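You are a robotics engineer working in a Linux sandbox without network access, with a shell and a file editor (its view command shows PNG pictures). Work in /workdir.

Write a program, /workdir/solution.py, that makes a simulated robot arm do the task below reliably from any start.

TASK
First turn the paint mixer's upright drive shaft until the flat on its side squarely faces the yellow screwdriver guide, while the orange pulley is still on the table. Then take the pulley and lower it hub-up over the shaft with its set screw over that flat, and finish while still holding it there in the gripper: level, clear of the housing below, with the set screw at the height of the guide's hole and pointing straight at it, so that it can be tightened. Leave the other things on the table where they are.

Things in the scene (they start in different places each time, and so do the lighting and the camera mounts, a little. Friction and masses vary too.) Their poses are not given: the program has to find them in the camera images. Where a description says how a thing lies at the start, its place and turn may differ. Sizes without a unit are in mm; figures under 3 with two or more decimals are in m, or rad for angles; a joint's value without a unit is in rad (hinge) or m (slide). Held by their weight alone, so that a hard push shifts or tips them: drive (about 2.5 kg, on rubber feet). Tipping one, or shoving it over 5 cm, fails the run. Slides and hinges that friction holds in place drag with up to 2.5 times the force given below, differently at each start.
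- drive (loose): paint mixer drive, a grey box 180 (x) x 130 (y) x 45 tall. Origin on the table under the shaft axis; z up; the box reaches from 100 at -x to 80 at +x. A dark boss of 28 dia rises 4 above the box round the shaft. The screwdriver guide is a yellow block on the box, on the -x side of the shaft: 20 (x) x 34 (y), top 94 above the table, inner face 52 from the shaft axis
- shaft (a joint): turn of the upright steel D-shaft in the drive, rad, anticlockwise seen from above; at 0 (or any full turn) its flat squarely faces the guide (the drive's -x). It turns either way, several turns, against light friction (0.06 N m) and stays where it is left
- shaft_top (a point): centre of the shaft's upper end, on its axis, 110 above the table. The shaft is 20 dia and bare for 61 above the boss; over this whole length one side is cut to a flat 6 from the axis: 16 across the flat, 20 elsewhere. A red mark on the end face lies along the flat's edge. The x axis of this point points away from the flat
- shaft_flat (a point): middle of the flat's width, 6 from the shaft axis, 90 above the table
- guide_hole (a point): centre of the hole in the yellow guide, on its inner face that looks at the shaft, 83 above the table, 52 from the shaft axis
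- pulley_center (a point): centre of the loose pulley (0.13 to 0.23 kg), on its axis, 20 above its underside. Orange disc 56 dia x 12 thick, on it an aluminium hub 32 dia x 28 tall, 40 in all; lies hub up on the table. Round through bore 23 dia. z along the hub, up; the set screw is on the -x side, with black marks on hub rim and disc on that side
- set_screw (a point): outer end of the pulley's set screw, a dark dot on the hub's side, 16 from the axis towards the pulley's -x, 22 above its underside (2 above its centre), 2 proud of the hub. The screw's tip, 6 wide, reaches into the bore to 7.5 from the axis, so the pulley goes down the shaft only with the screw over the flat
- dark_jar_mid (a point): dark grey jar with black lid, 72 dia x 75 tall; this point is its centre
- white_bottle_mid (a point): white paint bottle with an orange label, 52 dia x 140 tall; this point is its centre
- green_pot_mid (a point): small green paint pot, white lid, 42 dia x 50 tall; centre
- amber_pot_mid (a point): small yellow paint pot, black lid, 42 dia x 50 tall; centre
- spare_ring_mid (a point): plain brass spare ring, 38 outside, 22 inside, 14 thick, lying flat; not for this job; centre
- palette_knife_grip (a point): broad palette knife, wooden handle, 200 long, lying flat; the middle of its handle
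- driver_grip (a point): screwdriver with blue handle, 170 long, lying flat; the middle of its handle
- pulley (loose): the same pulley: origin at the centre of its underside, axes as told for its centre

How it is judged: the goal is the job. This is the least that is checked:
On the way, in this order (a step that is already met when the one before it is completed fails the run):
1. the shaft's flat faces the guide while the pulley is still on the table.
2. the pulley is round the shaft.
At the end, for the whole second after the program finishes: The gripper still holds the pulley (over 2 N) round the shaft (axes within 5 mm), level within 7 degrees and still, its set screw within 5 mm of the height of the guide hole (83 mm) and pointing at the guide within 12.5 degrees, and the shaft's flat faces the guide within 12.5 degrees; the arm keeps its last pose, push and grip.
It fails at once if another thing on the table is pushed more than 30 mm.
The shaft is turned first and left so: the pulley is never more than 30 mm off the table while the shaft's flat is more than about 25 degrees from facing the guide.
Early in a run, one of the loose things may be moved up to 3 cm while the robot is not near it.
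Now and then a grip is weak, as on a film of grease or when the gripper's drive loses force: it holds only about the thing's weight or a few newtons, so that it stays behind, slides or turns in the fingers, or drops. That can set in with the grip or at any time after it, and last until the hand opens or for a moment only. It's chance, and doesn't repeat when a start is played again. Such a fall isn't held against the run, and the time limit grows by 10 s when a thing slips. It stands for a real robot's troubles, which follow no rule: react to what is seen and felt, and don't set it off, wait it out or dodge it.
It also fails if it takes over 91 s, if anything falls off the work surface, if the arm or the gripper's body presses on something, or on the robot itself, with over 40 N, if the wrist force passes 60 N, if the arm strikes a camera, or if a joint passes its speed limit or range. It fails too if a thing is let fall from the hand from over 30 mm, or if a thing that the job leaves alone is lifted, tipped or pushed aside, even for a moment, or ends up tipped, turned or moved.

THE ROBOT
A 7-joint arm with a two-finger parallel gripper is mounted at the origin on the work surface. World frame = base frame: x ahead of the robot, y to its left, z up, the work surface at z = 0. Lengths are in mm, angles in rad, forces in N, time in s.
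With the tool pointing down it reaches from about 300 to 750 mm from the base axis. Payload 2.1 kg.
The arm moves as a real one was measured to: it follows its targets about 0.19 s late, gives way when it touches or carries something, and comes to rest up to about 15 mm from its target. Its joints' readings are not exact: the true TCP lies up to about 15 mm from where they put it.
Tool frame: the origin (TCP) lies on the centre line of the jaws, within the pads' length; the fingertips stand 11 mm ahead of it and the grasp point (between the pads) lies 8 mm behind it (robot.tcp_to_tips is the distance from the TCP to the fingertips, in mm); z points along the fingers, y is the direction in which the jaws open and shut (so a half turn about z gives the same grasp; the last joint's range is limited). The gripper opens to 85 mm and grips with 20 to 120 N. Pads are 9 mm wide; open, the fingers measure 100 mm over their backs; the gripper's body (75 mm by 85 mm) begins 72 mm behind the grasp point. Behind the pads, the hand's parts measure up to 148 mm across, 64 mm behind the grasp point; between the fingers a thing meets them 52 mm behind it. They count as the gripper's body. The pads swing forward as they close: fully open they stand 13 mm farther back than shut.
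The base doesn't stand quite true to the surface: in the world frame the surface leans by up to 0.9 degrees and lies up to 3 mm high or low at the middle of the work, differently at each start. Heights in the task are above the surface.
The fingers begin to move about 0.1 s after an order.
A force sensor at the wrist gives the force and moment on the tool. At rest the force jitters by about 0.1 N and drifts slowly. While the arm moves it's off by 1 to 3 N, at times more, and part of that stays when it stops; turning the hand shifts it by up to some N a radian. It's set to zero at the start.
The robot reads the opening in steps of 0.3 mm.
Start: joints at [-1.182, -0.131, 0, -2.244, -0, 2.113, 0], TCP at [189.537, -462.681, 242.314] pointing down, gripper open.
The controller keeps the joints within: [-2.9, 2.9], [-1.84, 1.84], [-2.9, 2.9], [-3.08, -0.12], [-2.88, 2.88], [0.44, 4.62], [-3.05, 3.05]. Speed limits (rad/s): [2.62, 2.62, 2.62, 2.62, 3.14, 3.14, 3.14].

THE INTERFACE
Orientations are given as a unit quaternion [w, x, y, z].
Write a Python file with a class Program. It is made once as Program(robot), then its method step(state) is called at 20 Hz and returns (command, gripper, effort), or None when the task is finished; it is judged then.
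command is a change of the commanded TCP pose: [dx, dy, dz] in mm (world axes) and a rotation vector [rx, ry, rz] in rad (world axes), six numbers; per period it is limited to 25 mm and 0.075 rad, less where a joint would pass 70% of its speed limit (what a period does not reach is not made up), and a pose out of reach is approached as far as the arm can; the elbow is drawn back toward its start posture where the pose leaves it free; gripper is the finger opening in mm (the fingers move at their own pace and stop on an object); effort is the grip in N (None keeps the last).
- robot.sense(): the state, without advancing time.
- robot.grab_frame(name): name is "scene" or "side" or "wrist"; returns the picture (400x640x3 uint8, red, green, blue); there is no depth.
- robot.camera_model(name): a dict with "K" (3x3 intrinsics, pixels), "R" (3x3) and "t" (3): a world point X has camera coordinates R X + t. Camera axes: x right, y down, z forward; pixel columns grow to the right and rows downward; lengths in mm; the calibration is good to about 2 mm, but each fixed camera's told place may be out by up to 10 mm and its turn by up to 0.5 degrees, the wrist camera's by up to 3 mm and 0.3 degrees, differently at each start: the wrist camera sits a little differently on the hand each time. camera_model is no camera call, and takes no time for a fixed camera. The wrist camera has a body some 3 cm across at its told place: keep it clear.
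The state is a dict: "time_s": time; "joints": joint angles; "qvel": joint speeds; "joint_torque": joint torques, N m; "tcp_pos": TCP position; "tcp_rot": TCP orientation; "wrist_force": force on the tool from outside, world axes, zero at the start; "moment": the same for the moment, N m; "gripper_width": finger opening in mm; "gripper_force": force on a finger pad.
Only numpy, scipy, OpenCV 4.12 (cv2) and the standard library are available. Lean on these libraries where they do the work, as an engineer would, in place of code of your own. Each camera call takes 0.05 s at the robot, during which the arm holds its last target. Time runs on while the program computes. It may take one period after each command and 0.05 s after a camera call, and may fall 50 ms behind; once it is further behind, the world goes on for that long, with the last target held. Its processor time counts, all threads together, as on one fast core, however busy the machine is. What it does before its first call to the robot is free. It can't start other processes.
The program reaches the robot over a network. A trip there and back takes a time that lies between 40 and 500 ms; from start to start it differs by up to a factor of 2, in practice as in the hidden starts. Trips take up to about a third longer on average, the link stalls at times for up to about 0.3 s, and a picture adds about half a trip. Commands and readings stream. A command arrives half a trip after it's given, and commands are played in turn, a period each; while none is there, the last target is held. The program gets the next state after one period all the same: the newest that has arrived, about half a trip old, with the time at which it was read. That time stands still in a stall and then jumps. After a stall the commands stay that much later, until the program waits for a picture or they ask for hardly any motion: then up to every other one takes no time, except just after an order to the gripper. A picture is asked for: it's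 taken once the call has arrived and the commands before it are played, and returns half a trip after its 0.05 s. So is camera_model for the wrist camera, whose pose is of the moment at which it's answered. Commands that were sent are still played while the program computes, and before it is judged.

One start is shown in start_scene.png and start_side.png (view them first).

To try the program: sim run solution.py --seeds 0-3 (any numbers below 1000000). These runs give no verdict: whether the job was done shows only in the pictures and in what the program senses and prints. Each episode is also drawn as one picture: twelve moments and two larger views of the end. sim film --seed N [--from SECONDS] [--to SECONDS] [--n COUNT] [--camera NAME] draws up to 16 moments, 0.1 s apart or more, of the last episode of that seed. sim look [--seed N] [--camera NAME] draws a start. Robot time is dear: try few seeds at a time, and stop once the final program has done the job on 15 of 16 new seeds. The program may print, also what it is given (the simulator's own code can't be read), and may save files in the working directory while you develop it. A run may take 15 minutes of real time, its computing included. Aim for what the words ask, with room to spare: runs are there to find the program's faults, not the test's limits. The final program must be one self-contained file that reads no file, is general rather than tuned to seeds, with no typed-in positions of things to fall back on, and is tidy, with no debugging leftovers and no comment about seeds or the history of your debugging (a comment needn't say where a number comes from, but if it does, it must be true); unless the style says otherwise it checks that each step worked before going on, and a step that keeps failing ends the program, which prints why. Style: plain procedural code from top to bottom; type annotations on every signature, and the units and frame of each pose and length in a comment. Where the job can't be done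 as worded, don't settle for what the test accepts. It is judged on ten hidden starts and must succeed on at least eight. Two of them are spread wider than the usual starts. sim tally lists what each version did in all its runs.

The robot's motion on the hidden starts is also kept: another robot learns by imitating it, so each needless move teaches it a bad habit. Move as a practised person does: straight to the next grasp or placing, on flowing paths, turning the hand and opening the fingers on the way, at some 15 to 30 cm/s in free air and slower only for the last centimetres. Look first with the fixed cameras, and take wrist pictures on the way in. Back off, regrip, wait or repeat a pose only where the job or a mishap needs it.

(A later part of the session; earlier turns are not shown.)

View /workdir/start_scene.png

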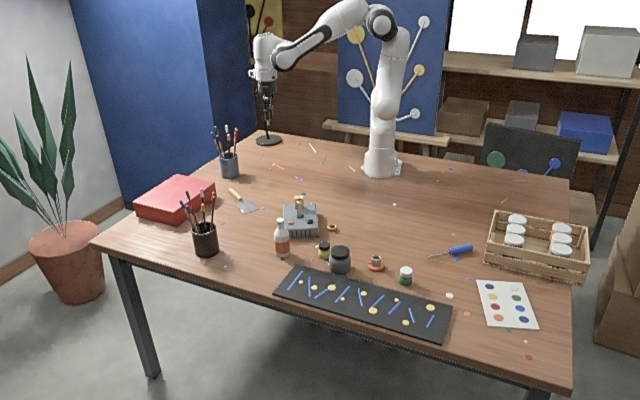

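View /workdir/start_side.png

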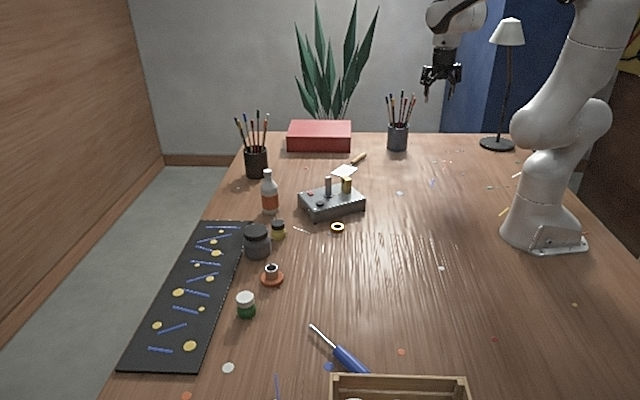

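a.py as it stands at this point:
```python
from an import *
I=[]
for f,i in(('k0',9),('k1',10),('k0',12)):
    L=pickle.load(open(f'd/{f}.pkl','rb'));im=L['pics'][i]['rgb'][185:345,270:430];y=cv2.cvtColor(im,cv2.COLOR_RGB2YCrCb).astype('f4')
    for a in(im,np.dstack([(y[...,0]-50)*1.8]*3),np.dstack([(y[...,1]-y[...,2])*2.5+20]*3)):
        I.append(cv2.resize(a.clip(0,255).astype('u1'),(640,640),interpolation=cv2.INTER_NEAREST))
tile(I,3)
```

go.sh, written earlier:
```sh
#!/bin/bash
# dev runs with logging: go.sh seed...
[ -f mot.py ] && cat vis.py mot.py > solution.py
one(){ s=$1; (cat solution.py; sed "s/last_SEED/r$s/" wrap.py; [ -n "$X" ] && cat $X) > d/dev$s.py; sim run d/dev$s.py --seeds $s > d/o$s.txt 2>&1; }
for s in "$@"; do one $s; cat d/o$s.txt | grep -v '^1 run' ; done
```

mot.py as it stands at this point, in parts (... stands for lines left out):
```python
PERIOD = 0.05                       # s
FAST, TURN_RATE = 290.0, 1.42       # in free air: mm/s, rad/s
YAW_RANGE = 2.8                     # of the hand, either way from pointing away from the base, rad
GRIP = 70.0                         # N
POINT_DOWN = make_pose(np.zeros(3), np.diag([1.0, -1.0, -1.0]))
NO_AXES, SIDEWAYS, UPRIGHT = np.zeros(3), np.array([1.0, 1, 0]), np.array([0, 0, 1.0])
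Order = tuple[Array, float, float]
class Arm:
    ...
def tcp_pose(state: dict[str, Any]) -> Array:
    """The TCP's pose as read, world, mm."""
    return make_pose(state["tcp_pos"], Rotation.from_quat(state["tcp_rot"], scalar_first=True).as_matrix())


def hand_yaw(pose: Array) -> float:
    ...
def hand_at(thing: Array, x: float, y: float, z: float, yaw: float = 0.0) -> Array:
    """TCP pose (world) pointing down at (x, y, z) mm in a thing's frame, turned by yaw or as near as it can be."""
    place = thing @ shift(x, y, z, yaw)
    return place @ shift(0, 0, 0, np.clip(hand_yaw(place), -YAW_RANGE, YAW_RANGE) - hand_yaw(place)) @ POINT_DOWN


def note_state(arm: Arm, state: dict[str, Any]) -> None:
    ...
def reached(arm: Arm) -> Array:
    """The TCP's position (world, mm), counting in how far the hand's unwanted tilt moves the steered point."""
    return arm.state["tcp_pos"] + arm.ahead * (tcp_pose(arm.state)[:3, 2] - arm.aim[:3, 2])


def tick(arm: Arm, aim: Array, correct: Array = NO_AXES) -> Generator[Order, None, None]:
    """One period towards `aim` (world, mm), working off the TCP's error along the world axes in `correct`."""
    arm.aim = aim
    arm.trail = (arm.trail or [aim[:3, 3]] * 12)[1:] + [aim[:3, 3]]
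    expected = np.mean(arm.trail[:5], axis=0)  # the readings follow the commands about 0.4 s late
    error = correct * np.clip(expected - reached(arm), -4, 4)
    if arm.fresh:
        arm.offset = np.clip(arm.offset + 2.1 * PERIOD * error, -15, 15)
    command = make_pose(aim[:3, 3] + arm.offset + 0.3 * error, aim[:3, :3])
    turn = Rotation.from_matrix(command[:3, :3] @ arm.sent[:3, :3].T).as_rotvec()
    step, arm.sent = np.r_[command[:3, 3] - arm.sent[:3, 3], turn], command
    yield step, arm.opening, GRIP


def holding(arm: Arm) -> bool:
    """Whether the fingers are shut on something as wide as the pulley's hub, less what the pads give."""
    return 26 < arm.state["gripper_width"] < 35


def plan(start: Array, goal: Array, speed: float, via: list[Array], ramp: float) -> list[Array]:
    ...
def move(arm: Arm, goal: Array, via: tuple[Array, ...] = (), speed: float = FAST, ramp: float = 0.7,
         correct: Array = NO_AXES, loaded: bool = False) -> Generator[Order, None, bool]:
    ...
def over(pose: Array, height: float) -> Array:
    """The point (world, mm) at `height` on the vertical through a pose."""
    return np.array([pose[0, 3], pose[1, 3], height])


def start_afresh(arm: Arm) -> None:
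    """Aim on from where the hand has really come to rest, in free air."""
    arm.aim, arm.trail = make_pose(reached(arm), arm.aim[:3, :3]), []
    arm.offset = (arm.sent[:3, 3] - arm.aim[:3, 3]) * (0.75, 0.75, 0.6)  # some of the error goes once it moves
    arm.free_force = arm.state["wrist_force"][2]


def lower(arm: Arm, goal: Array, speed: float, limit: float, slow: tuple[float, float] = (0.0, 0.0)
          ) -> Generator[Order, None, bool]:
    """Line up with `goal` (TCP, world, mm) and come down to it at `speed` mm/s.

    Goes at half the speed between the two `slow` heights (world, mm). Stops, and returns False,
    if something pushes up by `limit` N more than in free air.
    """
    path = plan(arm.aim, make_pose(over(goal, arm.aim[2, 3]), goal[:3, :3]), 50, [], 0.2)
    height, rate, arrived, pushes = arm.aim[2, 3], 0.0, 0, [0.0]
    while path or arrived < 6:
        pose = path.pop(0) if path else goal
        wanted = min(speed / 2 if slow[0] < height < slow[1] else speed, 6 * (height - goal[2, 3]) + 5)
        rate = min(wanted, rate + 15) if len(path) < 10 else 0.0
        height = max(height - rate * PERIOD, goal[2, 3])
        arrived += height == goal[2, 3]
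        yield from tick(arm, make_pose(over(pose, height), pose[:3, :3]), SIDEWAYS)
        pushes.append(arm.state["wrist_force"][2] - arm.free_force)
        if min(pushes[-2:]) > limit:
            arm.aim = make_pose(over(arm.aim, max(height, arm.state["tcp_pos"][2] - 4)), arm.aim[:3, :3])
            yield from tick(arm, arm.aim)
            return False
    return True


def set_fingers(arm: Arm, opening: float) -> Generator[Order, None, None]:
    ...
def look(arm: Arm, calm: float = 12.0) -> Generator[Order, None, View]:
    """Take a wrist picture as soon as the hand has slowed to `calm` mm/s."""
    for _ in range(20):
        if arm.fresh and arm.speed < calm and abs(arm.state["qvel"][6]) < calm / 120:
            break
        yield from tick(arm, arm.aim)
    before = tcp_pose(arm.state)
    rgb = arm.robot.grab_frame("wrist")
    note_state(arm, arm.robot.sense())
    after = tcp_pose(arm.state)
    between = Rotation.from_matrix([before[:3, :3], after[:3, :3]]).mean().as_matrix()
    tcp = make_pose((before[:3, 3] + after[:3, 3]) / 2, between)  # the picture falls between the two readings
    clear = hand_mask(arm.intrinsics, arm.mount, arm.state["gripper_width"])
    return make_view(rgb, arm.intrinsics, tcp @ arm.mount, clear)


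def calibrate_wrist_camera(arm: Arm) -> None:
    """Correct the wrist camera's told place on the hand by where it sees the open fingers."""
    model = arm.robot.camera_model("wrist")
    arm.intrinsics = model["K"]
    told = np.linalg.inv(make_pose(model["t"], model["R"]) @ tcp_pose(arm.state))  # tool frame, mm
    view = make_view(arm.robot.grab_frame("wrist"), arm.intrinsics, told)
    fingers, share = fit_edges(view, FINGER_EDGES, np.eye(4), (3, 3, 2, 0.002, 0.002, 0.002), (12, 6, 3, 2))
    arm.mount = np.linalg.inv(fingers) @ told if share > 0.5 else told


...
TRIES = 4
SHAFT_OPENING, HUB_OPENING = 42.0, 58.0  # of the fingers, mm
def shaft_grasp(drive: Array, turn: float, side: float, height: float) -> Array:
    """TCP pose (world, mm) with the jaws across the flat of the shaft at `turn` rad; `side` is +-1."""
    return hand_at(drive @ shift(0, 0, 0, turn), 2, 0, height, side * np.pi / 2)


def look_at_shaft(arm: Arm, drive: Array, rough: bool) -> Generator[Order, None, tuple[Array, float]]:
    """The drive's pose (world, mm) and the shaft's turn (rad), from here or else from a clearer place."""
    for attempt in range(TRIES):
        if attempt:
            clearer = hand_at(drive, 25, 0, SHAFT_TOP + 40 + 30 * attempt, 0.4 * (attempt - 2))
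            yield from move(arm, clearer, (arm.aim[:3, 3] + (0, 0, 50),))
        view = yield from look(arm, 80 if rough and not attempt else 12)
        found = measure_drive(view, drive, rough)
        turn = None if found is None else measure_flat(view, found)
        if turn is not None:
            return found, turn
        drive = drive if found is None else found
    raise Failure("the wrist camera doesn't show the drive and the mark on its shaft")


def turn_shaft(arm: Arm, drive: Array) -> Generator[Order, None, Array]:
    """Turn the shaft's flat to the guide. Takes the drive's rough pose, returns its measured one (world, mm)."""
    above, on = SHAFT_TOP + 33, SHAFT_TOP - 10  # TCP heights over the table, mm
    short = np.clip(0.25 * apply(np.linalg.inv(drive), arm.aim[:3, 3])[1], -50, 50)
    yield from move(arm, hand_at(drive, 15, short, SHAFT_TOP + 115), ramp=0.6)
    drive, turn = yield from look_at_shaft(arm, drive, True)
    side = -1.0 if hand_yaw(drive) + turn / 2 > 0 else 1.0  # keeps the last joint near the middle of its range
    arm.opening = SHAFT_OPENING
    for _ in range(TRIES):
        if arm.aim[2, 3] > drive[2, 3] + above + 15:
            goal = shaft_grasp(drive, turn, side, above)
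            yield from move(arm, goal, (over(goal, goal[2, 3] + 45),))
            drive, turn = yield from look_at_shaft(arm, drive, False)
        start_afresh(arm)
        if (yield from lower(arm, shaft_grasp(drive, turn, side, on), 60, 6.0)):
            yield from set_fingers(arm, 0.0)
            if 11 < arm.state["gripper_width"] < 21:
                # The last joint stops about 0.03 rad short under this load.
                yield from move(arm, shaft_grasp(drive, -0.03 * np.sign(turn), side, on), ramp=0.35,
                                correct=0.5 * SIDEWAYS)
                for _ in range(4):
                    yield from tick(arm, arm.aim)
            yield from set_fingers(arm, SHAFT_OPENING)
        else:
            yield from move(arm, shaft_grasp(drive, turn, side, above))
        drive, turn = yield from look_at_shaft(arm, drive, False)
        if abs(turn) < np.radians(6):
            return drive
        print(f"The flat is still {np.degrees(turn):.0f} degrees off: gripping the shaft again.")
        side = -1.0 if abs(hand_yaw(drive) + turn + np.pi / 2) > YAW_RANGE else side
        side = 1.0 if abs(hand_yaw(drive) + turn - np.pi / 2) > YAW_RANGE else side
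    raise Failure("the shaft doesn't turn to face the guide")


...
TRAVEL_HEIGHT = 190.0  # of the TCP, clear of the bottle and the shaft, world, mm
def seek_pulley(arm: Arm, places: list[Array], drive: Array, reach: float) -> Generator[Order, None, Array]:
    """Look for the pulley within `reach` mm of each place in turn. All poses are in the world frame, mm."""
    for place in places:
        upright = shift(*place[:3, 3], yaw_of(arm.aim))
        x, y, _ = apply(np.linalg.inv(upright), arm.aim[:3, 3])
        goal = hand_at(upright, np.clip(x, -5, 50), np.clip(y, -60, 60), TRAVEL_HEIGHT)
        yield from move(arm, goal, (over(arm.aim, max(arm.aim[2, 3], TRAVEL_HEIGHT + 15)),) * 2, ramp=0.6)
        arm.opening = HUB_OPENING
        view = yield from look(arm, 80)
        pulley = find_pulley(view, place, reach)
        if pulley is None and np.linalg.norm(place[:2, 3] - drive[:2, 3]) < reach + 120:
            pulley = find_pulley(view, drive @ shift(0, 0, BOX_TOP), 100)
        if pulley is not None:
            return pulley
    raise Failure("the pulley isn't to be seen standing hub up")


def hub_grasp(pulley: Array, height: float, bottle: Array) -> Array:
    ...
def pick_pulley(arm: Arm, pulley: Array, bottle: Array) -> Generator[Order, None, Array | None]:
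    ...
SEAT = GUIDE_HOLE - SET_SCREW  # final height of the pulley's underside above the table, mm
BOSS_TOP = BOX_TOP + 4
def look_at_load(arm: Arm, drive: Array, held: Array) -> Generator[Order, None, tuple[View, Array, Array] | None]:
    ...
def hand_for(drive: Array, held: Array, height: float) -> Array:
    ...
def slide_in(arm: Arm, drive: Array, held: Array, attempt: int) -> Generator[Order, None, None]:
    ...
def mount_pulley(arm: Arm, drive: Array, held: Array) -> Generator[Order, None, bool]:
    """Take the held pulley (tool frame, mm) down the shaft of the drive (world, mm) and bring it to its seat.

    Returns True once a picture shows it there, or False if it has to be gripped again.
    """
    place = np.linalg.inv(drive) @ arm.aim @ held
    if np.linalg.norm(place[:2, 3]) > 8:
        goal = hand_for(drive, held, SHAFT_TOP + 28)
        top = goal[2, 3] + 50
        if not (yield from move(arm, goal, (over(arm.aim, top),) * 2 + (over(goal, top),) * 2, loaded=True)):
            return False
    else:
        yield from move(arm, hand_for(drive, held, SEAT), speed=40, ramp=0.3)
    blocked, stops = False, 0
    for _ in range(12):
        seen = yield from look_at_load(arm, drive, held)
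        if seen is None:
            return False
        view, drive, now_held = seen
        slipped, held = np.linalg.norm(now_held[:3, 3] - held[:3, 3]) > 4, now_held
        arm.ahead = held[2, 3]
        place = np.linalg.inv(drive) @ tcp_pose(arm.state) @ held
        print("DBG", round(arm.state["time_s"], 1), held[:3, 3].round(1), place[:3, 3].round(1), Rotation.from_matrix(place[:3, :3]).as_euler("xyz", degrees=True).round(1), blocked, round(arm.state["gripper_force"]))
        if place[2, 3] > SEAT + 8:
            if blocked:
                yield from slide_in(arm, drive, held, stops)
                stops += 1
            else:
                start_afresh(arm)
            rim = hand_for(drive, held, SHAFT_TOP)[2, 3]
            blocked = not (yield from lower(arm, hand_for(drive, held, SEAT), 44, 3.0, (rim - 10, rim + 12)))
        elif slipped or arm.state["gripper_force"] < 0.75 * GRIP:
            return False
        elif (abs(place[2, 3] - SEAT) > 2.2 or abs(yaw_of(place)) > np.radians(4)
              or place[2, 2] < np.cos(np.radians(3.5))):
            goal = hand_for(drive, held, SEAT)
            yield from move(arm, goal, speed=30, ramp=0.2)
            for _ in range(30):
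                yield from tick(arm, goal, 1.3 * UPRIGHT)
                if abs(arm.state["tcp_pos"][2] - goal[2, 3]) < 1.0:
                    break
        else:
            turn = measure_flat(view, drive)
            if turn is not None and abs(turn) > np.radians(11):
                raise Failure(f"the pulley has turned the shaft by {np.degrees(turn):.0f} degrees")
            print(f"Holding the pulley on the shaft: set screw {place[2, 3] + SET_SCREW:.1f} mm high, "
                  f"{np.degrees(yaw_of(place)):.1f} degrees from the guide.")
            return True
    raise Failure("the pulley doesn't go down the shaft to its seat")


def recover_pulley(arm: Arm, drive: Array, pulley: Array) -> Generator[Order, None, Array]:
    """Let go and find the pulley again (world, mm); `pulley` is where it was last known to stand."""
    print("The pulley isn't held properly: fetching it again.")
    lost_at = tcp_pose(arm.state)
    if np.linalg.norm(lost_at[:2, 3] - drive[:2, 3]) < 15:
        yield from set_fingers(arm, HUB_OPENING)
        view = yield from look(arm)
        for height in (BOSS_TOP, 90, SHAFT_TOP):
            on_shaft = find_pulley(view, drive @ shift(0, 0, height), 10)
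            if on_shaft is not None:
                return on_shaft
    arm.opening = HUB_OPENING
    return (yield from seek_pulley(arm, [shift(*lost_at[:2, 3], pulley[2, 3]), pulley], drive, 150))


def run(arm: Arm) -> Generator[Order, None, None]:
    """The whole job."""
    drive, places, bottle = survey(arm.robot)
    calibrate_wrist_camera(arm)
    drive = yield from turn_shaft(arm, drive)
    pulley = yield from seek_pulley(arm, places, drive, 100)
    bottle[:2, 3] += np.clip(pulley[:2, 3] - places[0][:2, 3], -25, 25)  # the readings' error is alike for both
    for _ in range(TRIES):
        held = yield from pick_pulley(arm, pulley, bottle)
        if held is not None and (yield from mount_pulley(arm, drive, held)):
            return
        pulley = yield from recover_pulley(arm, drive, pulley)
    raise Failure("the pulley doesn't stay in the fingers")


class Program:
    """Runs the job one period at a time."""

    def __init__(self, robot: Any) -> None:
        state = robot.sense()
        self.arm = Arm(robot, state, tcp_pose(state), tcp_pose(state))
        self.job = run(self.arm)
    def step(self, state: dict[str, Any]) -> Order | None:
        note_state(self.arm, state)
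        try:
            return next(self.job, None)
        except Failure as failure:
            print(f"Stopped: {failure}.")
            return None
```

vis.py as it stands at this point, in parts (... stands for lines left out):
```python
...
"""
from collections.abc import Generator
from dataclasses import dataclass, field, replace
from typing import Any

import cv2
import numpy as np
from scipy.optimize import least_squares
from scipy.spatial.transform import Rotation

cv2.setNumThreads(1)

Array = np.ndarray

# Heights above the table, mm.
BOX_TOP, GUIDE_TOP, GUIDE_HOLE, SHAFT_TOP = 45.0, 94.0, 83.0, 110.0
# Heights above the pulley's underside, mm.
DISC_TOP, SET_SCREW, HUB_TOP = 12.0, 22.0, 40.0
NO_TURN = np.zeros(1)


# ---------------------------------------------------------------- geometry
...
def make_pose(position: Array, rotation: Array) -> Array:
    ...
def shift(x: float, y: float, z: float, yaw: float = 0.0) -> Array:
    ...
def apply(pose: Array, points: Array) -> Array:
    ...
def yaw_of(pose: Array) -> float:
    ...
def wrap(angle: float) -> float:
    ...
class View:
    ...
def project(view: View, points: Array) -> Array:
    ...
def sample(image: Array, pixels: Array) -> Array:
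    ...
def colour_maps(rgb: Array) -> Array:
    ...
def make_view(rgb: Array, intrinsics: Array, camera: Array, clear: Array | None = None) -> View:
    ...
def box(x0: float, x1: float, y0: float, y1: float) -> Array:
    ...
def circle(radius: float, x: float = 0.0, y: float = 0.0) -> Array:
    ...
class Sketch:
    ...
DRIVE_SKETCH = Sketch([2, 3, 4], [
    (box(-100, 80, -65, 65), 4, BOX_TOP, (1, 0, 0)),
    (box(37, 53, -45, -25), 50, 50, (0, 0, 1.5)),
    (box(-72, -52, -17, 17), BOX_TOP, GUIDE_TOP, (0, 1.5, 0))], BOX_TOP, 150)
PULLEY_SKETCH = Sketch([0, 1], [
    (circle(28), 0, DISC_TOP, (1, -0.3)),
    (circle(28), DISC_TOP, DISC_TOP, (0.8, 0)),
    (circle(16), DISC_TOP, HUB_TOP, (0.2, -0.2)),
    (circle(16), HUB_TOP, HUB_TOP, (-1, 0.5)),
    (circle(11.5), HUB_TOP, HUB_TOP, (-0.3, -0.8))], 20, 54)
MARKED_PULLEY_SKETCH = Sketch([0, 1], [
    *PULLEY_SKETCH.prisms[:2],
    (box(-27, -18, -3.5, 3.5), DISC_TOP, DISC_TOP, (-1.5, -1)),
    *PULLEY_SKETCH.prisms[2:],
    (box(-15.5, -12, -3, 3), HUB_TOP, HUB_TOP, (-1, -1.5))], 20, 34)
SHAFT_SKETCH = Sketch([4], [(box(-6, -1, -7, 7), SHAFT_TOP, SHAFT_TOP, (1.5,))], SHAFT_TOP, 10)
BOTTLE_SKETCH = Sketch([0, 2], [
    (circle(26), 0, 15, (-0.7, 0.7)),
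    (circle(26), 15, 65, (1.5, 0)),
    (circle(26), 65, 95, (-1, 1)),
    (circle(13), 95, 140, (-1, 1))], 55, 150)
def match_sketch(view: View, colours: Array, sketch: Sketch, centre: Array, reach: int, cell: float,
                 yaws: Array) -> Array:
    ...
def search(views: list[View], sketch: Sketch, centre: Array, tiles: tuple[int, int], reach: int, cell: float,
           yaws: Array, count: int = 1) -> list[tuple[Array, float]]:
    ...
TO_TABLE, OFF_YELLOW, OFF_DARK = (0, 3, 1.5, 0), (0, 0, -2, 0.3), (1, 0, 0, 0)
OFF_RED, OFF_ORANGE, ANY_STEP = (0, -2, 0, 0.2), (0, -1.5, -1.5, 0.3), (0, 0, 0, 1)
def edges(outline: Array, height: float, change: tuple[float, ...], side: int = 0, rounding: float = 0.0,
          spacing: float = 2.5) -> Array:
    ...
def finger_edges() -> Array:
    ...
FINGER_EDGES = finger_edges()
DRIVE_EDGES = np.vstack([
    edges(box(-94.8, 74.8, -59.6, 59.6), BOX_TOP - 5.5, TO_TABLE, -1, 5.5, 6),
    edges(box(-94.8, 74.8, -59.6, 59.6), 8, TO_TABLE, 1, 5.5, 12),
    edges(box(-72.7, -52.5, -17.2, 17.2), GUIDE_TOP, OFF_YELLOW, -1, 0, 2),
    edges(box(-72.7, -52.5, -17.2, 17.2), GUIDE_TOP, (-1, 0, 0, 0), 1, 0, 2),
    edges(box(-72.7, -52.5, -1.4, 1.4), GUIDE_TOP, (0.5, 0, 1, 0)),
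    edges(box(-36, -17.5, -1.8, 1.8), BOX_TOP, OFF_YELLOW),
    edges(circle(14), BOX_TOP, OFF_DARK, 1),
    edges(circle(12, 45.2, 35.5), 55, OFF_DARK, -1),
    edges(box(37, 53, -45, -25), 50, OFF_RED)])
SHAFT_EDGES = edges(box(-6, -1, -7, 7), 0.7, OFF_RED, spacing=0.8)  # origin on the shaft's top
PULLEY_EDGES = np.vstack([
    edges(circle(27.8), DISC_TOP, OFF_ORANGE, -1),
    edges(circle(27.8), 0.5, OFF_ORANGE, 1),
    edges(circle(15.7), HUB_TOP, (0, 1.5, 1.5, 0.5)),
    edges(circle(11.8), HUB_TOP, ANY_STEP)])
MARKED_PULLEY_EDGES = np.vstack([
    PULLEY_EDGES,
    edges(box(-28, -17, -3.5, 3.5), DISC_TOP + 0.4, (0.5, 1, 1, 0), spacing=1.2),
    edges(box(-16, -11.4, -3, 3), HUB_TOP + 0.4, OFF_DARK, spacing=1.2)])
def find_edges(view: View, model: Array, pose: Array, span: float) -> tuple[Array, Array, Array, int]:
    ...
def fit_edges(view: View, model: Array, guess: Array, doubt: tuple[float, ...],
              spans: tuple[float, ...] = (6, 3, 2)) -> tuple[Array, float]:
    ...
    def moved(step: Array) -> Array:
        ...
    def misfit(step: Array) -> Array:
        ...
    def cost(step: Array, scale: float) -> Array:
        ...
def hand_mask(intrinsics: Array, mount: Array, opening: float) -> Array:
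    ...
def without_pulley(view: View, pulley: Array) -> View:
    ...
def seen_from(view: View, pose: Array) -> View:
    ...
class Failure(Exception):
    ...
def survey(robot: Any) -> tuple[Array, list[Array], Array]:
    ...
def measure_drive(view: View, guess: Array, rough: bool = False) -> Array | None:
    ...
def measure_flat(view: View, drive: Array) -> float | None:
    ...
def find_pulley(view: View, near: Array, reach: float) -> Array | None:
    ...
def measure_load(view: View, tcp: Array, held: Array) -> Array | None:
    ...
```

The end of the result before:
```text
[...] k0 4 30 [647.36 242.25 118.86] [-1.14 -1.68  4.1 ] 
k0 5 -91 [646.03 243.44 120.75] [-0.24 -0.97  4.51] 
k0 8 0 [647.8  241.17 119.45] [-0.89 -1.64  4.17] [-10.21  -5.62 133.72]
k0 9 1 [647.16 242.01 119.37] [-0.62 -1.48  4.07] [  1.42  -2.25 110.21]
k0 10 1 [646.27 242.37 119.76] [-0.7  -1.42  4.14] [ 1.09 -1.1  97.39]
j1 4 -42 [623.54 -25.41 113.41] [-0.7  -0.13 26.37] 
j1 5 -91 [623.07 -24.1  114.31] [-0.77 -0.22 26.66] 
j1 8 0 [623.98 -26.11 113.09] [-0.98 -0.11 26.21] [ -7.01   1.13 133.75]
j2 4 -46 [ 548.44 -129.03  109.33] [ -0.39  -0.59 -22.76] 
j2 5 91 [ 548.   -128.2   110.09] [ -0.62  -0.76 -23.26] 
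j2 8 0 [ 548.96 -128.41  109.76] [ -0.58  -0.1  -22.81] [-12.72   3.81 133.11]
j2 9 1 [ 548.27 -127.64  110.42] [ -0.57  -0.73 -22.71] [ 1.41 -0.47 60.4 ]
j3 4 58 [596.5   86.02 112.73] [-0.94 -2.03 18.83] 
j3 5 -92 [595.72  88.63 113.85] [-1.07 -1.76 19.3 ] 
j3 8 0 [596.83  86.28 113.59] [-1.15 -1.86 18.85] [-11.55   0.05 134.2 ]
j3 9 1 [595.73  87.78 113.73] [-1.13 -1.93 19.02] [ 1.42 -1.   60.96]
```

```bash
cd /workdir; cat > mot.py <<'E'


# ---------------------------------------------------------------- moving the arm
# The functions that move are generators: each yields one order a period, which Program.step hands on.

PERIOD = 0.05                  # s
FAST, TURN_RATE = 290.0, 1.42  # in free air: mm/s, rad/s
YAW_RANGE = 2.8                # of the hand, either way from pointing away from the base, rad
GRIP, HARD_GRIP = 70.0, 115.0  # N
POINT_DOWN = make_pose(np.zeros(3), np.diag([1.0, -1.0, -1.0]))
NO_AXES, SIDEWAYS, UPRIGHT = np.zeros(3), np.array([1.0, 1, 0]), np.array([0, 0, 1.0])

Order = tuple[Array, float, float]  # change of the TCP pose (world, mm and rad), opening (mm), grip (N)


@dataclass
class Arm:
    """What the program knows of the arm. Poses, positions and offsets are in the world frame, mm."""
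    robot: Any
    state: dict[str, Any]
    sent: Array              # the TCP pose last commanded
    aim: Array               # where the TCP is meant to be
    opening: float = 85.0    # as ordered, mm
    effort: float = GRIP     # N
    loaded: bool = False     # whether the pulley is meant to be in the fingers
    fresh: bool = True       # whether the state is newer than the one before
    speed: float = 0.0       # of the TCP, mm/s
    free_force: float = 0.0  # the wrist's vertical force while nothing is touched, N
    ahead: float = 0.0       # how far beyond the TCP, along the fingers, the steered point lies, mm
    trail: list[Array] = field(default_factory=list)              # the last aimed positions
    offset: Array = field(default_factory=lambda: np.zeros(3))    # command less aim: makes up for friction and sag
    intrinsics: Array = field(default_factory=lambda: np.eye(3))  # of the wrist camera, pixels
    mount: Array = field(default_factory=lambda: np.eye(4))       # the wrist camera's pose in the tool frame, mm


def tcp_pose(state: dict[str, Any]) -> Array:
    """The TCP's pose as read, world, mm."""
    return make_pose(state["tcp_pos"], Rotation.from_quat(state["tcp_rot"], scalar_first=True).as_matrix())


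def hand_yaw(pose: Array) -> float:
    """Turn of a pose (world) from pointing away from the base, rad: for the TCP, about minus the last joint."""
    return wrap(yaw_of(pose) - np.arctan2(pose[1, 3], pose[0, 3]))


def hand_at(thing: Array, x: float, y: float, z: float, yaw: float = 0.0) -> Array:
    """TCP pose (world) pointing down at (x, y, z) mm in a thing's frame, turned by yaw or as near as it can be."""
    place = thing @ shift(x, y, z, yaw)
    return place @ shift(0, 0, 0, np.clip(hand_yaw(place), -YAW_RANGE, YAW_RANGE) - hand_yaw(place)) @ POINT_DOWN


def over(pose: Array, height: float) -> Array:
    """The point (world, mm) at `height` on the vertical through a pose."""
    return np.array([pose[0, 3], pose[1, 3], height])


def at_height(pose: Array, height: float) -> Array:
    """The pose (world, mm) moved up or down to `height`."""
    return make_pose(over(pose, height), pose[:3, :3])


def note_state(arm: Arm, state: dict[str, Any]) -> None:
    """Take in a reading, unless the link has stalled and it is the old one."""
    elapsed = state["time_s"] - arm.state["time_s"]
    arm.fresh = elapsed > 0.01
    if arm.fresh:
        arm.speed = float(np.linalg.norm(state["tcp_pos"] - arm.state["tcp_pos"]) / elapsed)
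        arm.state = state


def reached(arm: Arm) -> Array:
    """The TCP's position (world, mm), counting in how far the hand's unwanted tilt moves the steered point."""
    return arm.state["tcp_pos"] + arm.ahead * (tcp_pose(arm.state)[:3, 2] - arm.aim[:3, 2])


def holding(arm: Arm) -> bool:
    """Whether the fingers are shut on something as wide as the pulley's hub, less what the pads give."""
    return 26 < arm.state["gripper_width"] < 35


def grip_is_weak(arm: Arm) -> bool:
    """Whether the pads press much less than was ordered."""
    return arm.state["gripper_force"] < 0.75 * arm.effort


def tick(arm: Arm, aim: Array, correct: Array = NO_AXES) -> Generator[Order, None, None]:
    """One period towards `aim` (world, mm), working off the TCP's error along the world axes in `correct`."""
    arm.aim = aim
    arm.trail = (arm.trail or [aim[:3, 3]] * 12)[1:] + [aim[:3, 3]]
    expected = np.mean(arm.trail[:5], axis=0)  # the readings follow the commands about 0.4 s late
    error = correct * np.clip(expected - reached(arm), -4, 4)
    if arm.fresh:
        arm.offset = np.clip(arm.offset + 2.1 * PERIOD * error, -15, 15)
    if arm.loaded and grip_is_weak(arm):
        arm.effort = HARD_GRIP
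    command = make_pose(aim[:3, 3] + arm.offset + 0.3 * error, aim[:3, :3])
    turn = Rotation.from_matrix(command[:3, :3] @ arm.sent[:3, :3].T).as_rotvec()
    step, arm.sent = np.r_[command[:3, 3] - arm.sent[:3, 3], turn], command
    yield step, arm.opening, arm.effort


def plan(start: Array, goal: Array, speed: float, via: tuple[Array, ...], ramp: float) -> list[Array]:
    """TCP poses (world, mm), one a period, on a curve drawn towards the `via` points, eased for `ramp` s."""
    points = np.array([start[:3, 3], *via, goal[:3, 3]])
    curve = BPoly(points[:, None], [0, 1])(np.linspace(0, 1, 60))
    length = np.r_[0, np.cumsum(np.linalg.norm(np.diff(curve, axis=0), axis=1) + 1e-6)]
    # The hand turns the way that keeps its last joint in range, which may be the long way round.
    heading = [np.arctan2(pose[1, 3], pose[0, 3]) + hand_yaw(pose) for pose in (start, goal)]
    yaw = heading[1] - heading[0]
    tilt = Rotation.from_matrix(goal[:3, :3] @ (shift(0, 0, 0, yaw) @ start)[:3, :3].T).as_rotvec()
    count = int(max(length[-1] / speed, np.hypot(yaw, 2 * np.linalg.norm(tilt)) / TURN_RATE, 0.15) / PERIOD) + 1
    easing = np.hanning(int(ramp / PERIOD) + 2)[1:-1]
    progress = np.cumsum(np.convolve(np.ones(count), easing)) / (count * easing.sum())
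    return [make_pose(np.array([np.interp(s * length[-1], length, axis) for axis in curve.T]),
                      Rotation.from_rotvec(s * tilt).as_matrix() @ (shift(0, 0, 0, s * yaw) @ start)[:3, :3])
            for s in progress]


def move(arm: Arm, goal: Array, via: tuple[Array, ...] = (), speed: float = FAST, ramp: float = 0.7,
         correct: Array = NO_AXES) -> Generator[Order, None, None]:
    """Move the TCP to `goal` (world, mm), but stop if the pulley is lost on the way."""
    outwards = over(goal, 0) / np.linalg.norm(goal[:2, 3])
    sag = 4.5 * outwards + 3 * UPRIGHT if arm.loaded else 2 * outwards  # how far short the arm tends to stop, mm
    for pose in plan(arm.aim, goal, speed, via, ramp):
        if arm.loaded and not holding(arm):
            return
        if not correct.any():
            arm.offset = arm.offset + 0.1 * (sag - arm.offset)
        yield from tick(arm, pose, correct)


def start_afresh(arm: Arm) -> None:
    """Aim on from where the hand has really come to rest, in free air."""
    arm.aim, arm.trail = make_pose(reached(arm), arm.aim[:3, :3]), []
    arm.offset = (arm.sent[:3, 3] - arm.aim[:3, 3]) * (0.8, 0.8, 0.6)  # some of the error goes once it moves
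    arm.free_force = arm.state["wrist_force"][2]


def lower(arm: Arm, goal: Array, speed: float, limit: float, slow: tuple[float, float] = (0.0, 0.0)
          ) -> Generator[Order, None, bool]:
    """Line up with `goal` (TCP, world, mm) and come down to it at `speed` mm/s.

    Goes at half the speed between the two `slow` heights (world, mm). Stops, pressing lightly,
    and returns False if something pushes up by `limit` N more than in free air.
    """
    path = plan(arm.aim, at_height(goal, arm.aim[2, 3]), 50, (), 0.2)
    height, rate, arrived, pushes = arm.aim[2, 3], 0.0, 0, [0.0]
    while path or arrived < 4:
        pose = path.pop(0) if path else goal
        wanted = min(speed / 2 if slow[0] < height < slow[1] else speed, 6 * abs(height - goal[2, 3]) + 5)
        rate = min(wanted, rate + 15) if len(path) < 9 else 0.0
        height += np.clip(goal[2, 3] - height, -rate * PERIOD, rate * PERIOD)
        arrived += abs(height - goal[2, 3]) < 0.01
        yield from tick(arm, at_height(pose, height), SIDEWAYS)
        if arm.fresh:
            pushes.append(arm.state["wrist_force"][2] - arm.free_force)
        if min(pushes[-2:]) > limit:
            yield from tick(arm, at_height(pose, max(height, arm.state["tcp_pos"][2] - 4)))
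            return False
    return True


def set_fingers(arm: Arm, opening: float) -> Generator[Order, None, None]:
    """Move the fingers to `opening` mm, or until they have stopped on something."""
    arm.opening, arm.effort, arm.loaded, arm.ahead = opening, GRIP, False, 0.0
    for _ in range(25):
        if abs(arm.state["gripper_width"] - opening) < 3 or (opening == 0 and not grip_is_weak(arm)):
            return
        yield from tick(arm, arm.aim)


def grasp_at(arm: Arm, goal: Array) -> Generator[Order, None, bool]:
    """Come down to `goal` (TCP, world, mm) and shut the fingers; False if they meet something on the way."""
    start_afresh(arm)
    if not (yield from lower(arm, goal, 60, 6.0)):
        return False
    for _ in range(20):
        if np.linalg.norm((reached(arm) - goal[:3, 3])[:2]) < 2.5:
            break
        yield from tick(arm, goal, SIDEWAYS)
    yield from set_fingers(arm, 0.0)
    return True


def look(arm: Arm, calm: float = 12.0) -> Generator[Order, None, View]:
    """Take a wrist picture as soon as the hand has slowed to `calm` mm/s."""
    for _ in range(20):
        if arm.fresh and arm.speed < calm and abs(arm.state["qvel"][6]) < calm / 120:
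            break
        yield from tick(arm, arm.aim)
    before = tcp_pose(arm.state)
    rgb = arm.robot.grab_frame("wrist")
    note_state(arm, arm.robot.sense())
    after = tcp_pose(arm.state)
    between = Rotation.from_matrix([before[:3, :3], after[:3, :3]]).mean().as_matrix()
    tcp = make_pose((before[:3, 3] + after[:3, 3]) / 2, between)  # the picture falls between the two readings
    clear = hand_mask(arm.intrinsics, arm.mount, arm.state["gripper_width"])
    return make_view(rgb, arm.intrinsics, tcp @ arm.mount, clear)


def calibrate_wrist_camera(arm: Arm) -> None:
    """Correct the wrist camera's told place on the hand by where it sees the open fingers."""
    model = arm.robot.camera_model("wrist")
    arm.intrinsics = model["K"]
    told = np.linalg.inv(make_pose(model["t"], model["R"]) @ tcp_pose(arm.state))  # tool frame, mm
    view = make_view(arm.robot.grab_frame("wrist"), arm.intrinsics, told)
    fingers, share = fit_edges(view, FINGER_EDGES, np.eye(4), (3, 3, 2, 0.002, 0.002, 0.002), (12, 6, 3, 2))
    arm.mount = np.linalg.inv(fingers) @ told if share > 0.5 else told


# ---------------------------------------------------------------- turning the shaft

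TRIES = 4
SHAFT_OPENING = 42.0  # of the fingers, mm


def shaft_grasp(drive: Array, turn: float, side: float, height: float) -> Array:
    """TCP pose (world, mm) with the jaws across the flat of the shaft at `turn` rad; `side` is +-1."""
    return hand_at(drive @ shift(0, 0, 0, turn), 2, 0, height, side * np.pi / 2)


def look_at_shaft(arm: Arm, drive: Array, rough: bool = False) -> Generator[Order, None, tuple[Array, float]]:
    """The drive's pose (world, mm) and the shaft's turn (rad), from here or else from a clearer place."""
    for attempt in range(TRIES):
        if attempt:
            clearer = hand_at(drive, 25, 0, SHAFT_TOP + 40 + 30 * attempt, 0.4 * (attempt - 2))
            yield from move(arm, clearer, (over(arm.aim, max(arm.aim[2, 3], clearer[2, 3])),) * 2)
        view = yield from look(arm, 80 if rough else 12)
        found = measure_drive(view, drive, rough)
        turn = None if found is None else measure_flat(view, found)
        if turn is not None:
            return found, turn
        drive = drive if found is None else found
    raise Failure("the wrist camera doesn't show the drive and the mark on its shaft")


def turn_shaft(arm: Arm, drive: Array) -> Generator[Order, None, Array]:
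    """Turn the shaft's flat to the guide. Takes the drive's rough pose, returns its measured one (world, mm)."""
    above, on = SHAFT_TOP + 33, SHAFT_TOP - 10  # TCP heights over the table, mm
    short = np.clip(0.25 * apply(np.linalg.inv(drive), arm.aim[:3, 3])[1], -50, 50)  # along the drive's y, mm
    yield from move(arm, hand_at(drive, 15, short, SHAFT_TOP + 115), ramp=0.6)
    drive, turn = yield from look_at_shaft(arm, drive, rough=True)
    arm.opening = SHAFT_OPENING
    for _ in range(TRIES):
        side = -1.0 if hand_yaw(drive) + turn / 2 > 0 else 1.0  # keeps the last joint near the middle of its range
        if arm.aim[2, 3] > drive[2, 3] + above + 15:
            goal = shaft_grasp(drive, turn, side, above)
            yield from move(arm, goal, (over(goal, goal[2, 3] + 45),))
            drive, turn = yield from look_at_shaft(arm, drive)
        if not (yield from grasp_at(arm, shaft_grasp(drive, turn, side, on))):
            yield from move(arm, shaft_grasp(drive, turn, side, above))
        elif 11 < arm.state["gripper_width"] < 21:
            # The last joint stops about 0.03 rad short under this load.
            beyond = 0.03 * np.sign(hand_yaw(shaft_grasp(drive, 0, side, on)) - hand_yaw(arm.aim))
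            yield from move(arm, shaft_grasp(drive, beyond, side, on), ramp=0.35, correct=0.5 * SIDEWAYS)
            for _ in range(4):
                yield from tick(arm, arm.aim)
        yield from set_fingers(arm, SHAFT_OPENING)
        drive, turn = yield from look_at_shaft(arm, drive)
        if abs(turn) < np.radians(6):
            return drive
        print(f"The flat is still {np.degrees(turn):.0f} degrees off: gripping the shaft again.")
    raise Failure("the shaft doesn't turn to face the guide")


# ---------------------------------------------------------------- fetching the pulley

HUB_OPENING = 58.0     # of the fingers, mm
TRAVEL_HEIGHT = 190.0  # of the TCP, clear of the bottle and the shaft, world, mm


def seek_pulley(arm: Arm, places: list[Array], drive: Array, reach: float) -> Generator[Order, None, Array | None]:
    """The pulley's pose, looked for within `reach` mm of each place in turn. Poses are in the world frame, mm."""
    for place in places:
        # The hand keeps its turn and stops short, where the fingers don't hide the place.
        upright = shift(*place[:3, 3], yaw_of(arm.aim))
        x, y, _ = apply(np.linalg.inv(upright), arm.aim[:3, 3])
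        goal = hand_at(upright, np.clip(x, -5, 50), np.clip(y, -60, 60), TRAVEL_HEIGHT)
        yield from move(arm, goal, (over(arm.aim, max(arm.aim[2, 3], TRAVEL_HEIGHT + 15)),) * 2, ramp=0.6)
        view = yield from look(arm, 80)
        pulley = find_pulley(view, place, reach)
        if pulley is None and np.linalg.norm(place[:2, 3] - drive[:2, 3]) < reach + 120:
            pulley = find_pulley(view, drive @ shift(0, 0, BOX_TOP), 100)
        if pulley is not None:
            return pulley
    return None


def hub_grasp(pulley: Array, height: float, obstacles: Array) -> Array:
    """TCP pose (world, mm) `height` mm above the pulley's underside, with the camera on the set screw's side.

    That leaves the screw free between the jaws. The hand is turned a little aside if that keeps its
    fingers and knuckles away from the obstacles, which are points (world, mm).
    """
    def room(grasp: Array) -> float:
        x, y, z = apply(np.linalg.inv(at_height(grasp, pulley[2, 3])), obstacles).T  # tool frame: up is -z
        half_width = np.interp(-z, (20, 50, 85), (38, 48, 72))
        gaps = np.hypot(np.maximum(np.abs(x) - 15, 0), np.maximum(np.abs(y) - half_width, 0))[-z > 15]
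        return gaps.min(initial=18)

    return max((hand_at(pulley, 0, 0, height, aside) for aside in (0, 0.3, -0.3, 0.6, -0.6, 0.9, -0.9)), key=room)


def pick_pulley(arm: Arm, pulley: Array, obstacles: Array) -> Generator[Order, None, Array | None]:
    """Grip the hub of the pulley seen at this pose (world, mm), clear of the obstacle points (world, mm).

    Returns the pulley's pose in the tool frame (mm), or None if it isn't held.
    """
    arm.opening = HUB_OPENING
    goal = hub_grasp(pulley, HUB_TOP + 30, obstacles)
    if arm.aim[2, 3] > goal[2, 3] + 15:
        yield from move(arm, goal, (over(goal, arm.aim[2, 3]),))
        pulley = find_pulley((yield from look(arm)), pulley, 45)
        if pulley is None:
            return None
    grasp = hand_at(pulley, 0, 0, DISC_TOP + 14, yaw_of(goal) - yaw_of(pulley))
    if not (yield from grasp_at(arm, grasp)) or not holding(arm):
        return None
    arm.loaded = True
    held = np.linalg.inv(tcp_pose(arm.state)) @ pulley
    held[:2, 3] = 0  # between the jaws
    return held


def put_down(arm: Arm, held: Array, place: Array) -> Generator[Order, None, None]:
    """Stand the held pulley (tool frame, mm) at `place` (world, mm) and let go."""
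    goal = place @ np.linalg.inv(held)
    if np.linalg.norm(goal[:2, 3] - arm.aim[:2, 3]) > 15:
        yield from move(arm, at_height(goal, goal[2, 3] + 45), (over(arm.aim, 220), over(goal, 220), over(goal, 220)))
    yield from lower(arm, at_height(goal, goal[2, 3] - 4), 30, 3.0)
    yield from set_fingers(arm, HUB_OPENING)


def recover_pulley(arm: Arm, drive: Array, stood: Array) -> Generator[Order, None, Array | None]:
    """Open the hand and find the pulley again; it last stood at `stood`. Poses are in the world frame, mm."""
    print("The pulley isn't held properly: fetching it again.")
    lost_at = shift(*arm.state["tcp_pos"][:2], stood[2, 3] if stood[2, 3] < 25 else drive[2, 3])
    yield from set_fingers(arm, HUB_OPENING)
    if np.linalg.norm(lost_at[:2, 3] - drive[:2, 3]) < 15:
        view = yield from look(arm)
        for height in (BOSS_TOP, SHAFT_TOP - 20, SHAFT_TOP):  # right down, hung on its screw, on the shaft's end
            pulley = find_pulley(view, drive @ shift(0, 0, height), 10)
            if pulley is not None:
                return pulley
    pulley = yield from seek_pulley(arm, [lost_at], drive, 150)
    if pulley is None:
        pulley = yield from seek_pulley(arm, survey(arm.robot)[1][:2], drive, 100)
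    return pulley


# ---------------------------------------------------------------- putting it on the shaft

SEAT = GUIDE_HOLE - SET_SCREW  # final height of the pulley's underside above the table, mm


def hand_for(drive: Array, held: Array, height: float) -> Array:
    """TCP pose (world, mm) that puts the held pulley on the shaft's axis, with its underside at `height` mm."""
    return drive @ shift(0, 0, height) @ np.linalg.inv(held)


def look_at_load(arm: Arm, drive: Array, held: Array) -> Generator[Order, None, tuple[View, Array, Array] | None]:
    """A view, and the poses in it of the drive (world, mm) and the held pulley (tool frame, mm), or None."""
    for _ in range(2):
        if not holding(arm):
            return None
        view = yield from look(arm, 9)
        tcp = view.camera @ np.linalg.inv(arm.mount)
        load = measure_load(view, tcp, held) if holding(arm) else None
        found = None if load is None else measure_drive(without_pulley(view, tcp @ load), drive)
        if found is not None:
            return view, found, load
    return None


def slide_in(arm: Arm, centre: Array, attempt: int) -> Generator[Order, None, None]:
    """Slide the pulley, pressed lightly on the shaft's end, past the TCP pose `centre` (world, mm) until it drops."""
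    rest, height = reached(arm), arm.aim[2, 3]
    miss = centre[:3, 3] - rest
    heading = np.arctan2(miss[1], miss[0]) + (0, 0, 2.1, -2.1)[attempt % 4]
    goal = shift(1.5 * np.cos(heading), 1.5 * np.sin(heading), 0) @ at_height(centre, height)
    for pose in plan(arm.aim, goal, 15, (), 0.1) + [goal] * 30:
        excess = arm.state["wrist_force"][2] - arm.free_force - 2.5
        height += np.clip(0.12 * excess, -0.3, 0.6) * arm.fresh
        yield from tick(arm, at_height(pose, height), SIDEWAYS)
        if arm.state["tcp_pos"][2] < rest[2] - 2 and excess < 0:
            return


def trim(arm: Arm, goal: Array) -> Generator[Order, None, None]:
    """Bring the TCP the last millimetres and degrees to `goal` (world, mm) while the pulley is on the shaft."""
    yield from move(arm, goal, speed=40, ramp=0.25, correct=SIDEWAYS)
    for i in range(40):
        if i > 5 and abs(arm.state["tcp_pos"][2] - goal[2, 3]) < 1.0:
            return
        yield from tick(arm, goal, UPRIGHT if i > 5 else NO_AXES)


def mount_pulley(arm: Arm, drive: Array, held: Array, stood: Array) -> Generator[Order, None, bool]:
    """Take the held pulley (tool frame, mm) from where it stood down the shaft of the drive (world, mm).

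    Returns True once a picture shows it at its seat, or False if it is lost or has been put down for a new grip.
    """
    place = np.linalg.inv(drive) @ stood  # of the pulley, drive frame, mm
    if np.linalg.norm(place[:2, 3]) > 8:
        goal = hand_for(drive, held, SHAFT_TOP + 25)
        top = goal[2, 3] + 55
        yield from move(arm, goal, (over(arm.aim, top),) * 2 + (over(goal, top),) * 2)
    elif place[2, 3] < SEAT:
        yield from trim(arm, hand_for(drive, held, SEAT))
    blocked, slides = False, 0
    for _ in range(12):
        seen = yield from look_at_load(arm, drive, held)
        if seen is None:
            break
        view, drive, load = seen
        slip, held, arm.ahead = np.linalg.inv(held) @ load, load, load[2, 3]
        place = np.linalg.inv(drive) @ tcp_pose(arm.state) @ held
        print("DBG", round(arm.state["time_s"], 1), held[:3, 3].round(1), place[:3, 3].round(1), Rotation.from_matrix(place[:3, :3]).as_euler("xyz", degrees=True).round(1), blocked, round(arm.state["gripper_force"]))
        if held[2, 2] > -np.cos(np.radians(25)):
            break  # it has swung too far in the fingers
        if place[2, 3] > SHAFT_TOP + 8 and np.linalg.norm(place[:2, 3]) > 14:
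            yield from move(arm, hand_for(drive, held, SHAFT_TOP + 25), ramp=0.4)
        elif place[2, 3] > SEAT + 12:
            if blocked:
                yield from slide_in(arm, hand_for(drive, held, place[2, 3]), slides)
                slides += 1
            elif place[2, 3] > SHAFT_TOP + 3:
                start_afresh(arm)
            rim = hand_for(drive, held, SHAFT_TOP)[2, 3]
            blocked = not (yield from lower(arm, hand_for(drive, held, SEAT), 48, 3.0, (rim - 10, rim + 12)))
        elif grip_is_weak(arm) or slip[2, 3] < -5:
            break
        elif (abs(place[2, 3] - SEAT) > 2.0 or abs(yaw_of(place)) > np.radians(4)
              or place[2, 2] < np.cos(np.radians(3.5))):
            yield from trim(arm, hand_for(drive, held, SEAT))
        else:
            turn = measure_flat(view, drive)
            if turn is not None and abs(turn) > np.radians(11):
                raise Failure(f"the pulley has turned the shaft by {np.degrees(turn):.0f} degrees")
            print(f"Holding the pulley on the shaft: set screw {place[2, 3] + SET_SCREW:.1f} mm high, "
                  f"{np.degrees(yaw_of(place)):.1f} degrees from the guide.")
            return True
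    else:
        raise Failure("the pulley doesn't go down the shaft to its seat")
    if holding(arm):
        on_shaft = (np.linalg.inv(drive) @ tcp_pose(arm.state) @ held)[2, 3] < SHAFT_TOP - 5
        yield from put_down(arm, held, drive @ shift(0, 0, BOSS_TOP) if on_shaft else stood)
    return False


# ---------------------------------------------------------------- the whole job

def run(arm: Arm) -> Generator[Order, None, None]:
    """Find the things, turn the shaft, then fetch the pulley and hold it on the shaft. Poses: world, mm."""
    drive, places, bottle = survey(arm.robot)
    calibrate_wrist_camera(arm)
    drive = yield from turn_shaft(arm, drive)
    pulley = yield from seek_pulley(arm, places, drive, 100)
    if pulley is not None:
        bottle[:2, 3] += np.clip(pulley[:2, 3] - places[0][:2, 3], -25, 25)  # the readings err alike for both
    obstacles = np.vstack([apply(bottle, np.insert(circle(26), 2, 100, axis=1)), apply(drive, DRIVE_EDGES[:, :3])])
    for _ in range(TRIES):
        if pulley is None:
            raise Failure("the pulley isn't to be seen standing hub up")
        held = yield from pick_pulley(arm, pulley, obstacles)
        if held is not None and (yield from mount_pulley(arm, drive, held, pulley)):
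            return
        pulley = yield from recover_pulley(arm, drive, pulley)
    raise Failure("the pulley doesn't stay in the fingers")


class Program:
    """Runs the job one period at a time."""

    def __init__(self, robot: Any) -> None:
        state = robot.sense()
        self.arm = Arm(robot, state, tcp_pose(state), tcp_pose(state))
        self.job = run(self.arm)

    def step(self, state: dict[str, Any]) -> Order | None:
        note_state(self.arm, state)
        try:
            return next(self.job, None)
        except Failure as failure:
            print(f"Stopped: {failure}.")
            return None
E
sed -i 's/^from scipy.optimize/from scipy.interpolate import BPoly\nfrom scipy.optimize/; s/^BOX_TOP, GUIDE_TOP, GUIDE_HOLE, SHAFT_TOP = 45.0,/BOX_TOP, BOSS_TOP, GUIDE_TOP, GUIDE_HOLE, SHAFT_TOP = 45.0, 49.0,/' vis.py
sed -i 's/^for s in "$@".*/for s in "$@"; do one $s; grep -v "^1 run\\|printed:\\|drawn" d\/o$s.txt | sed "s\/(forces.*limit)\/\/"; done/' go.sh; time ./go.sh 4 5 6 8 11
```

```text
seed 4: ran (25.93 s, 0.95 s of it while the program computed)
  peaks : {'wrist_N': 10.89, 'joint_speed': 0.44}
    DBG 21.5 [ 2.   0.4 24.1] [  2.7  -3.  137.6] [-0.6  0.4  0.4] False 72
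    DBG 24.2 [ 2.3  0.4 25. ] [ 1.6 -0.9 60.2] [-0.8  0.9  0.4] False 72
    Holding the pulley on the shaft: set screw 82.2 mm high, 0.4 degrees from the guide.
seed 5: ran (23.8 s, 0.53 s of it while the program computed)
  peaks : {'wrist_N': 8.33, 'joint_speed': 0.41}
    DBG 19.8 [-0.4  0.4 25.3] [ -2.6   1.4 136.9] [-0.3  0.1 -0.6] False 72
    DBG 22.4 [-0.4  0.3 25. ] [ 1.4 -0.6 61.8] [-0.6  0.9 -1. ] False 72
    Holding the pulley on the shaft: set screw 83.8 mm high, -1.0 degrees from the guide.
seed 6: ran (24.92 s, 0.65 s of it while the program computed)
  peaks : {'wrist_N': 7.76, 'joint_speed': 0.44}
    DBG 20.9 [-1.4 -0.2 25.2] [ -1.6  -1.7 133.4] [-0.5  1.1 -3.3] False 54
    DBG 23.5 [-1.5 -0.2 25.1] [ 0.3 -0.7 62.1] [-0.2  1.4 -0.7] False 54
    Holding the pulley on the shaft: set screw 84.1 mm high, -0.7 degrees from the guide.
seed 8: ran (27.71 s, 0.92 s of it while the program computed)
  peaks : {'wrist_N': 8.76, 'joint_speed': 0.43}
    DBG 19.6 [-2.2  0.  29.6] [ -2.5  -0.8 130.4] [-1.  -0.7 -2. ] False 120
    DBG 21.3 [-2.1  0.1 29.5] [ 1.  -0.7 99.2] [-0.1  0.7 -0.7] True 120
    DBG 24.3 [-2.   0.  29.9] [-0.5 -0.3 63.7] [-0.2  0.1 -0.4] False 120
    DBG 26.3 [-1.9  0.  30.1] [-0.4  0.1 61. ] [-0.   0.1 -0.4] False 120
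    Holding the pulley on the shaft: set screw 83.0 mm high, -0.4 degrees from the guide.
seed 11: ran (25.67 s, 0.58 s of it while the program computed)
  peaks : {'wrist_N': 8.46, 'joint_speed': 0.42}
    DBG 20.2 [ 1.8  0.5 27.5] [ -0.7   5.  130.3] [ 0.9  1.  -1.1] False 72
    DBG 22.7 [ 1.9  0.5 27.4] [ 0.4 -0.5 63.3] [0.9 0.7 0.1] False 72
    DBG 24.3 [ 1.6  0.5 26.3] [-0.4 -0.4 62.7] [1.1 0.5 0.7] False 72
    Holding the pulley on the shaft: set screw 84.7 mm high, 0.7 degrees from the guide.

real	2m51.892s
user	0m0.172s
sys	0m0.046s
```

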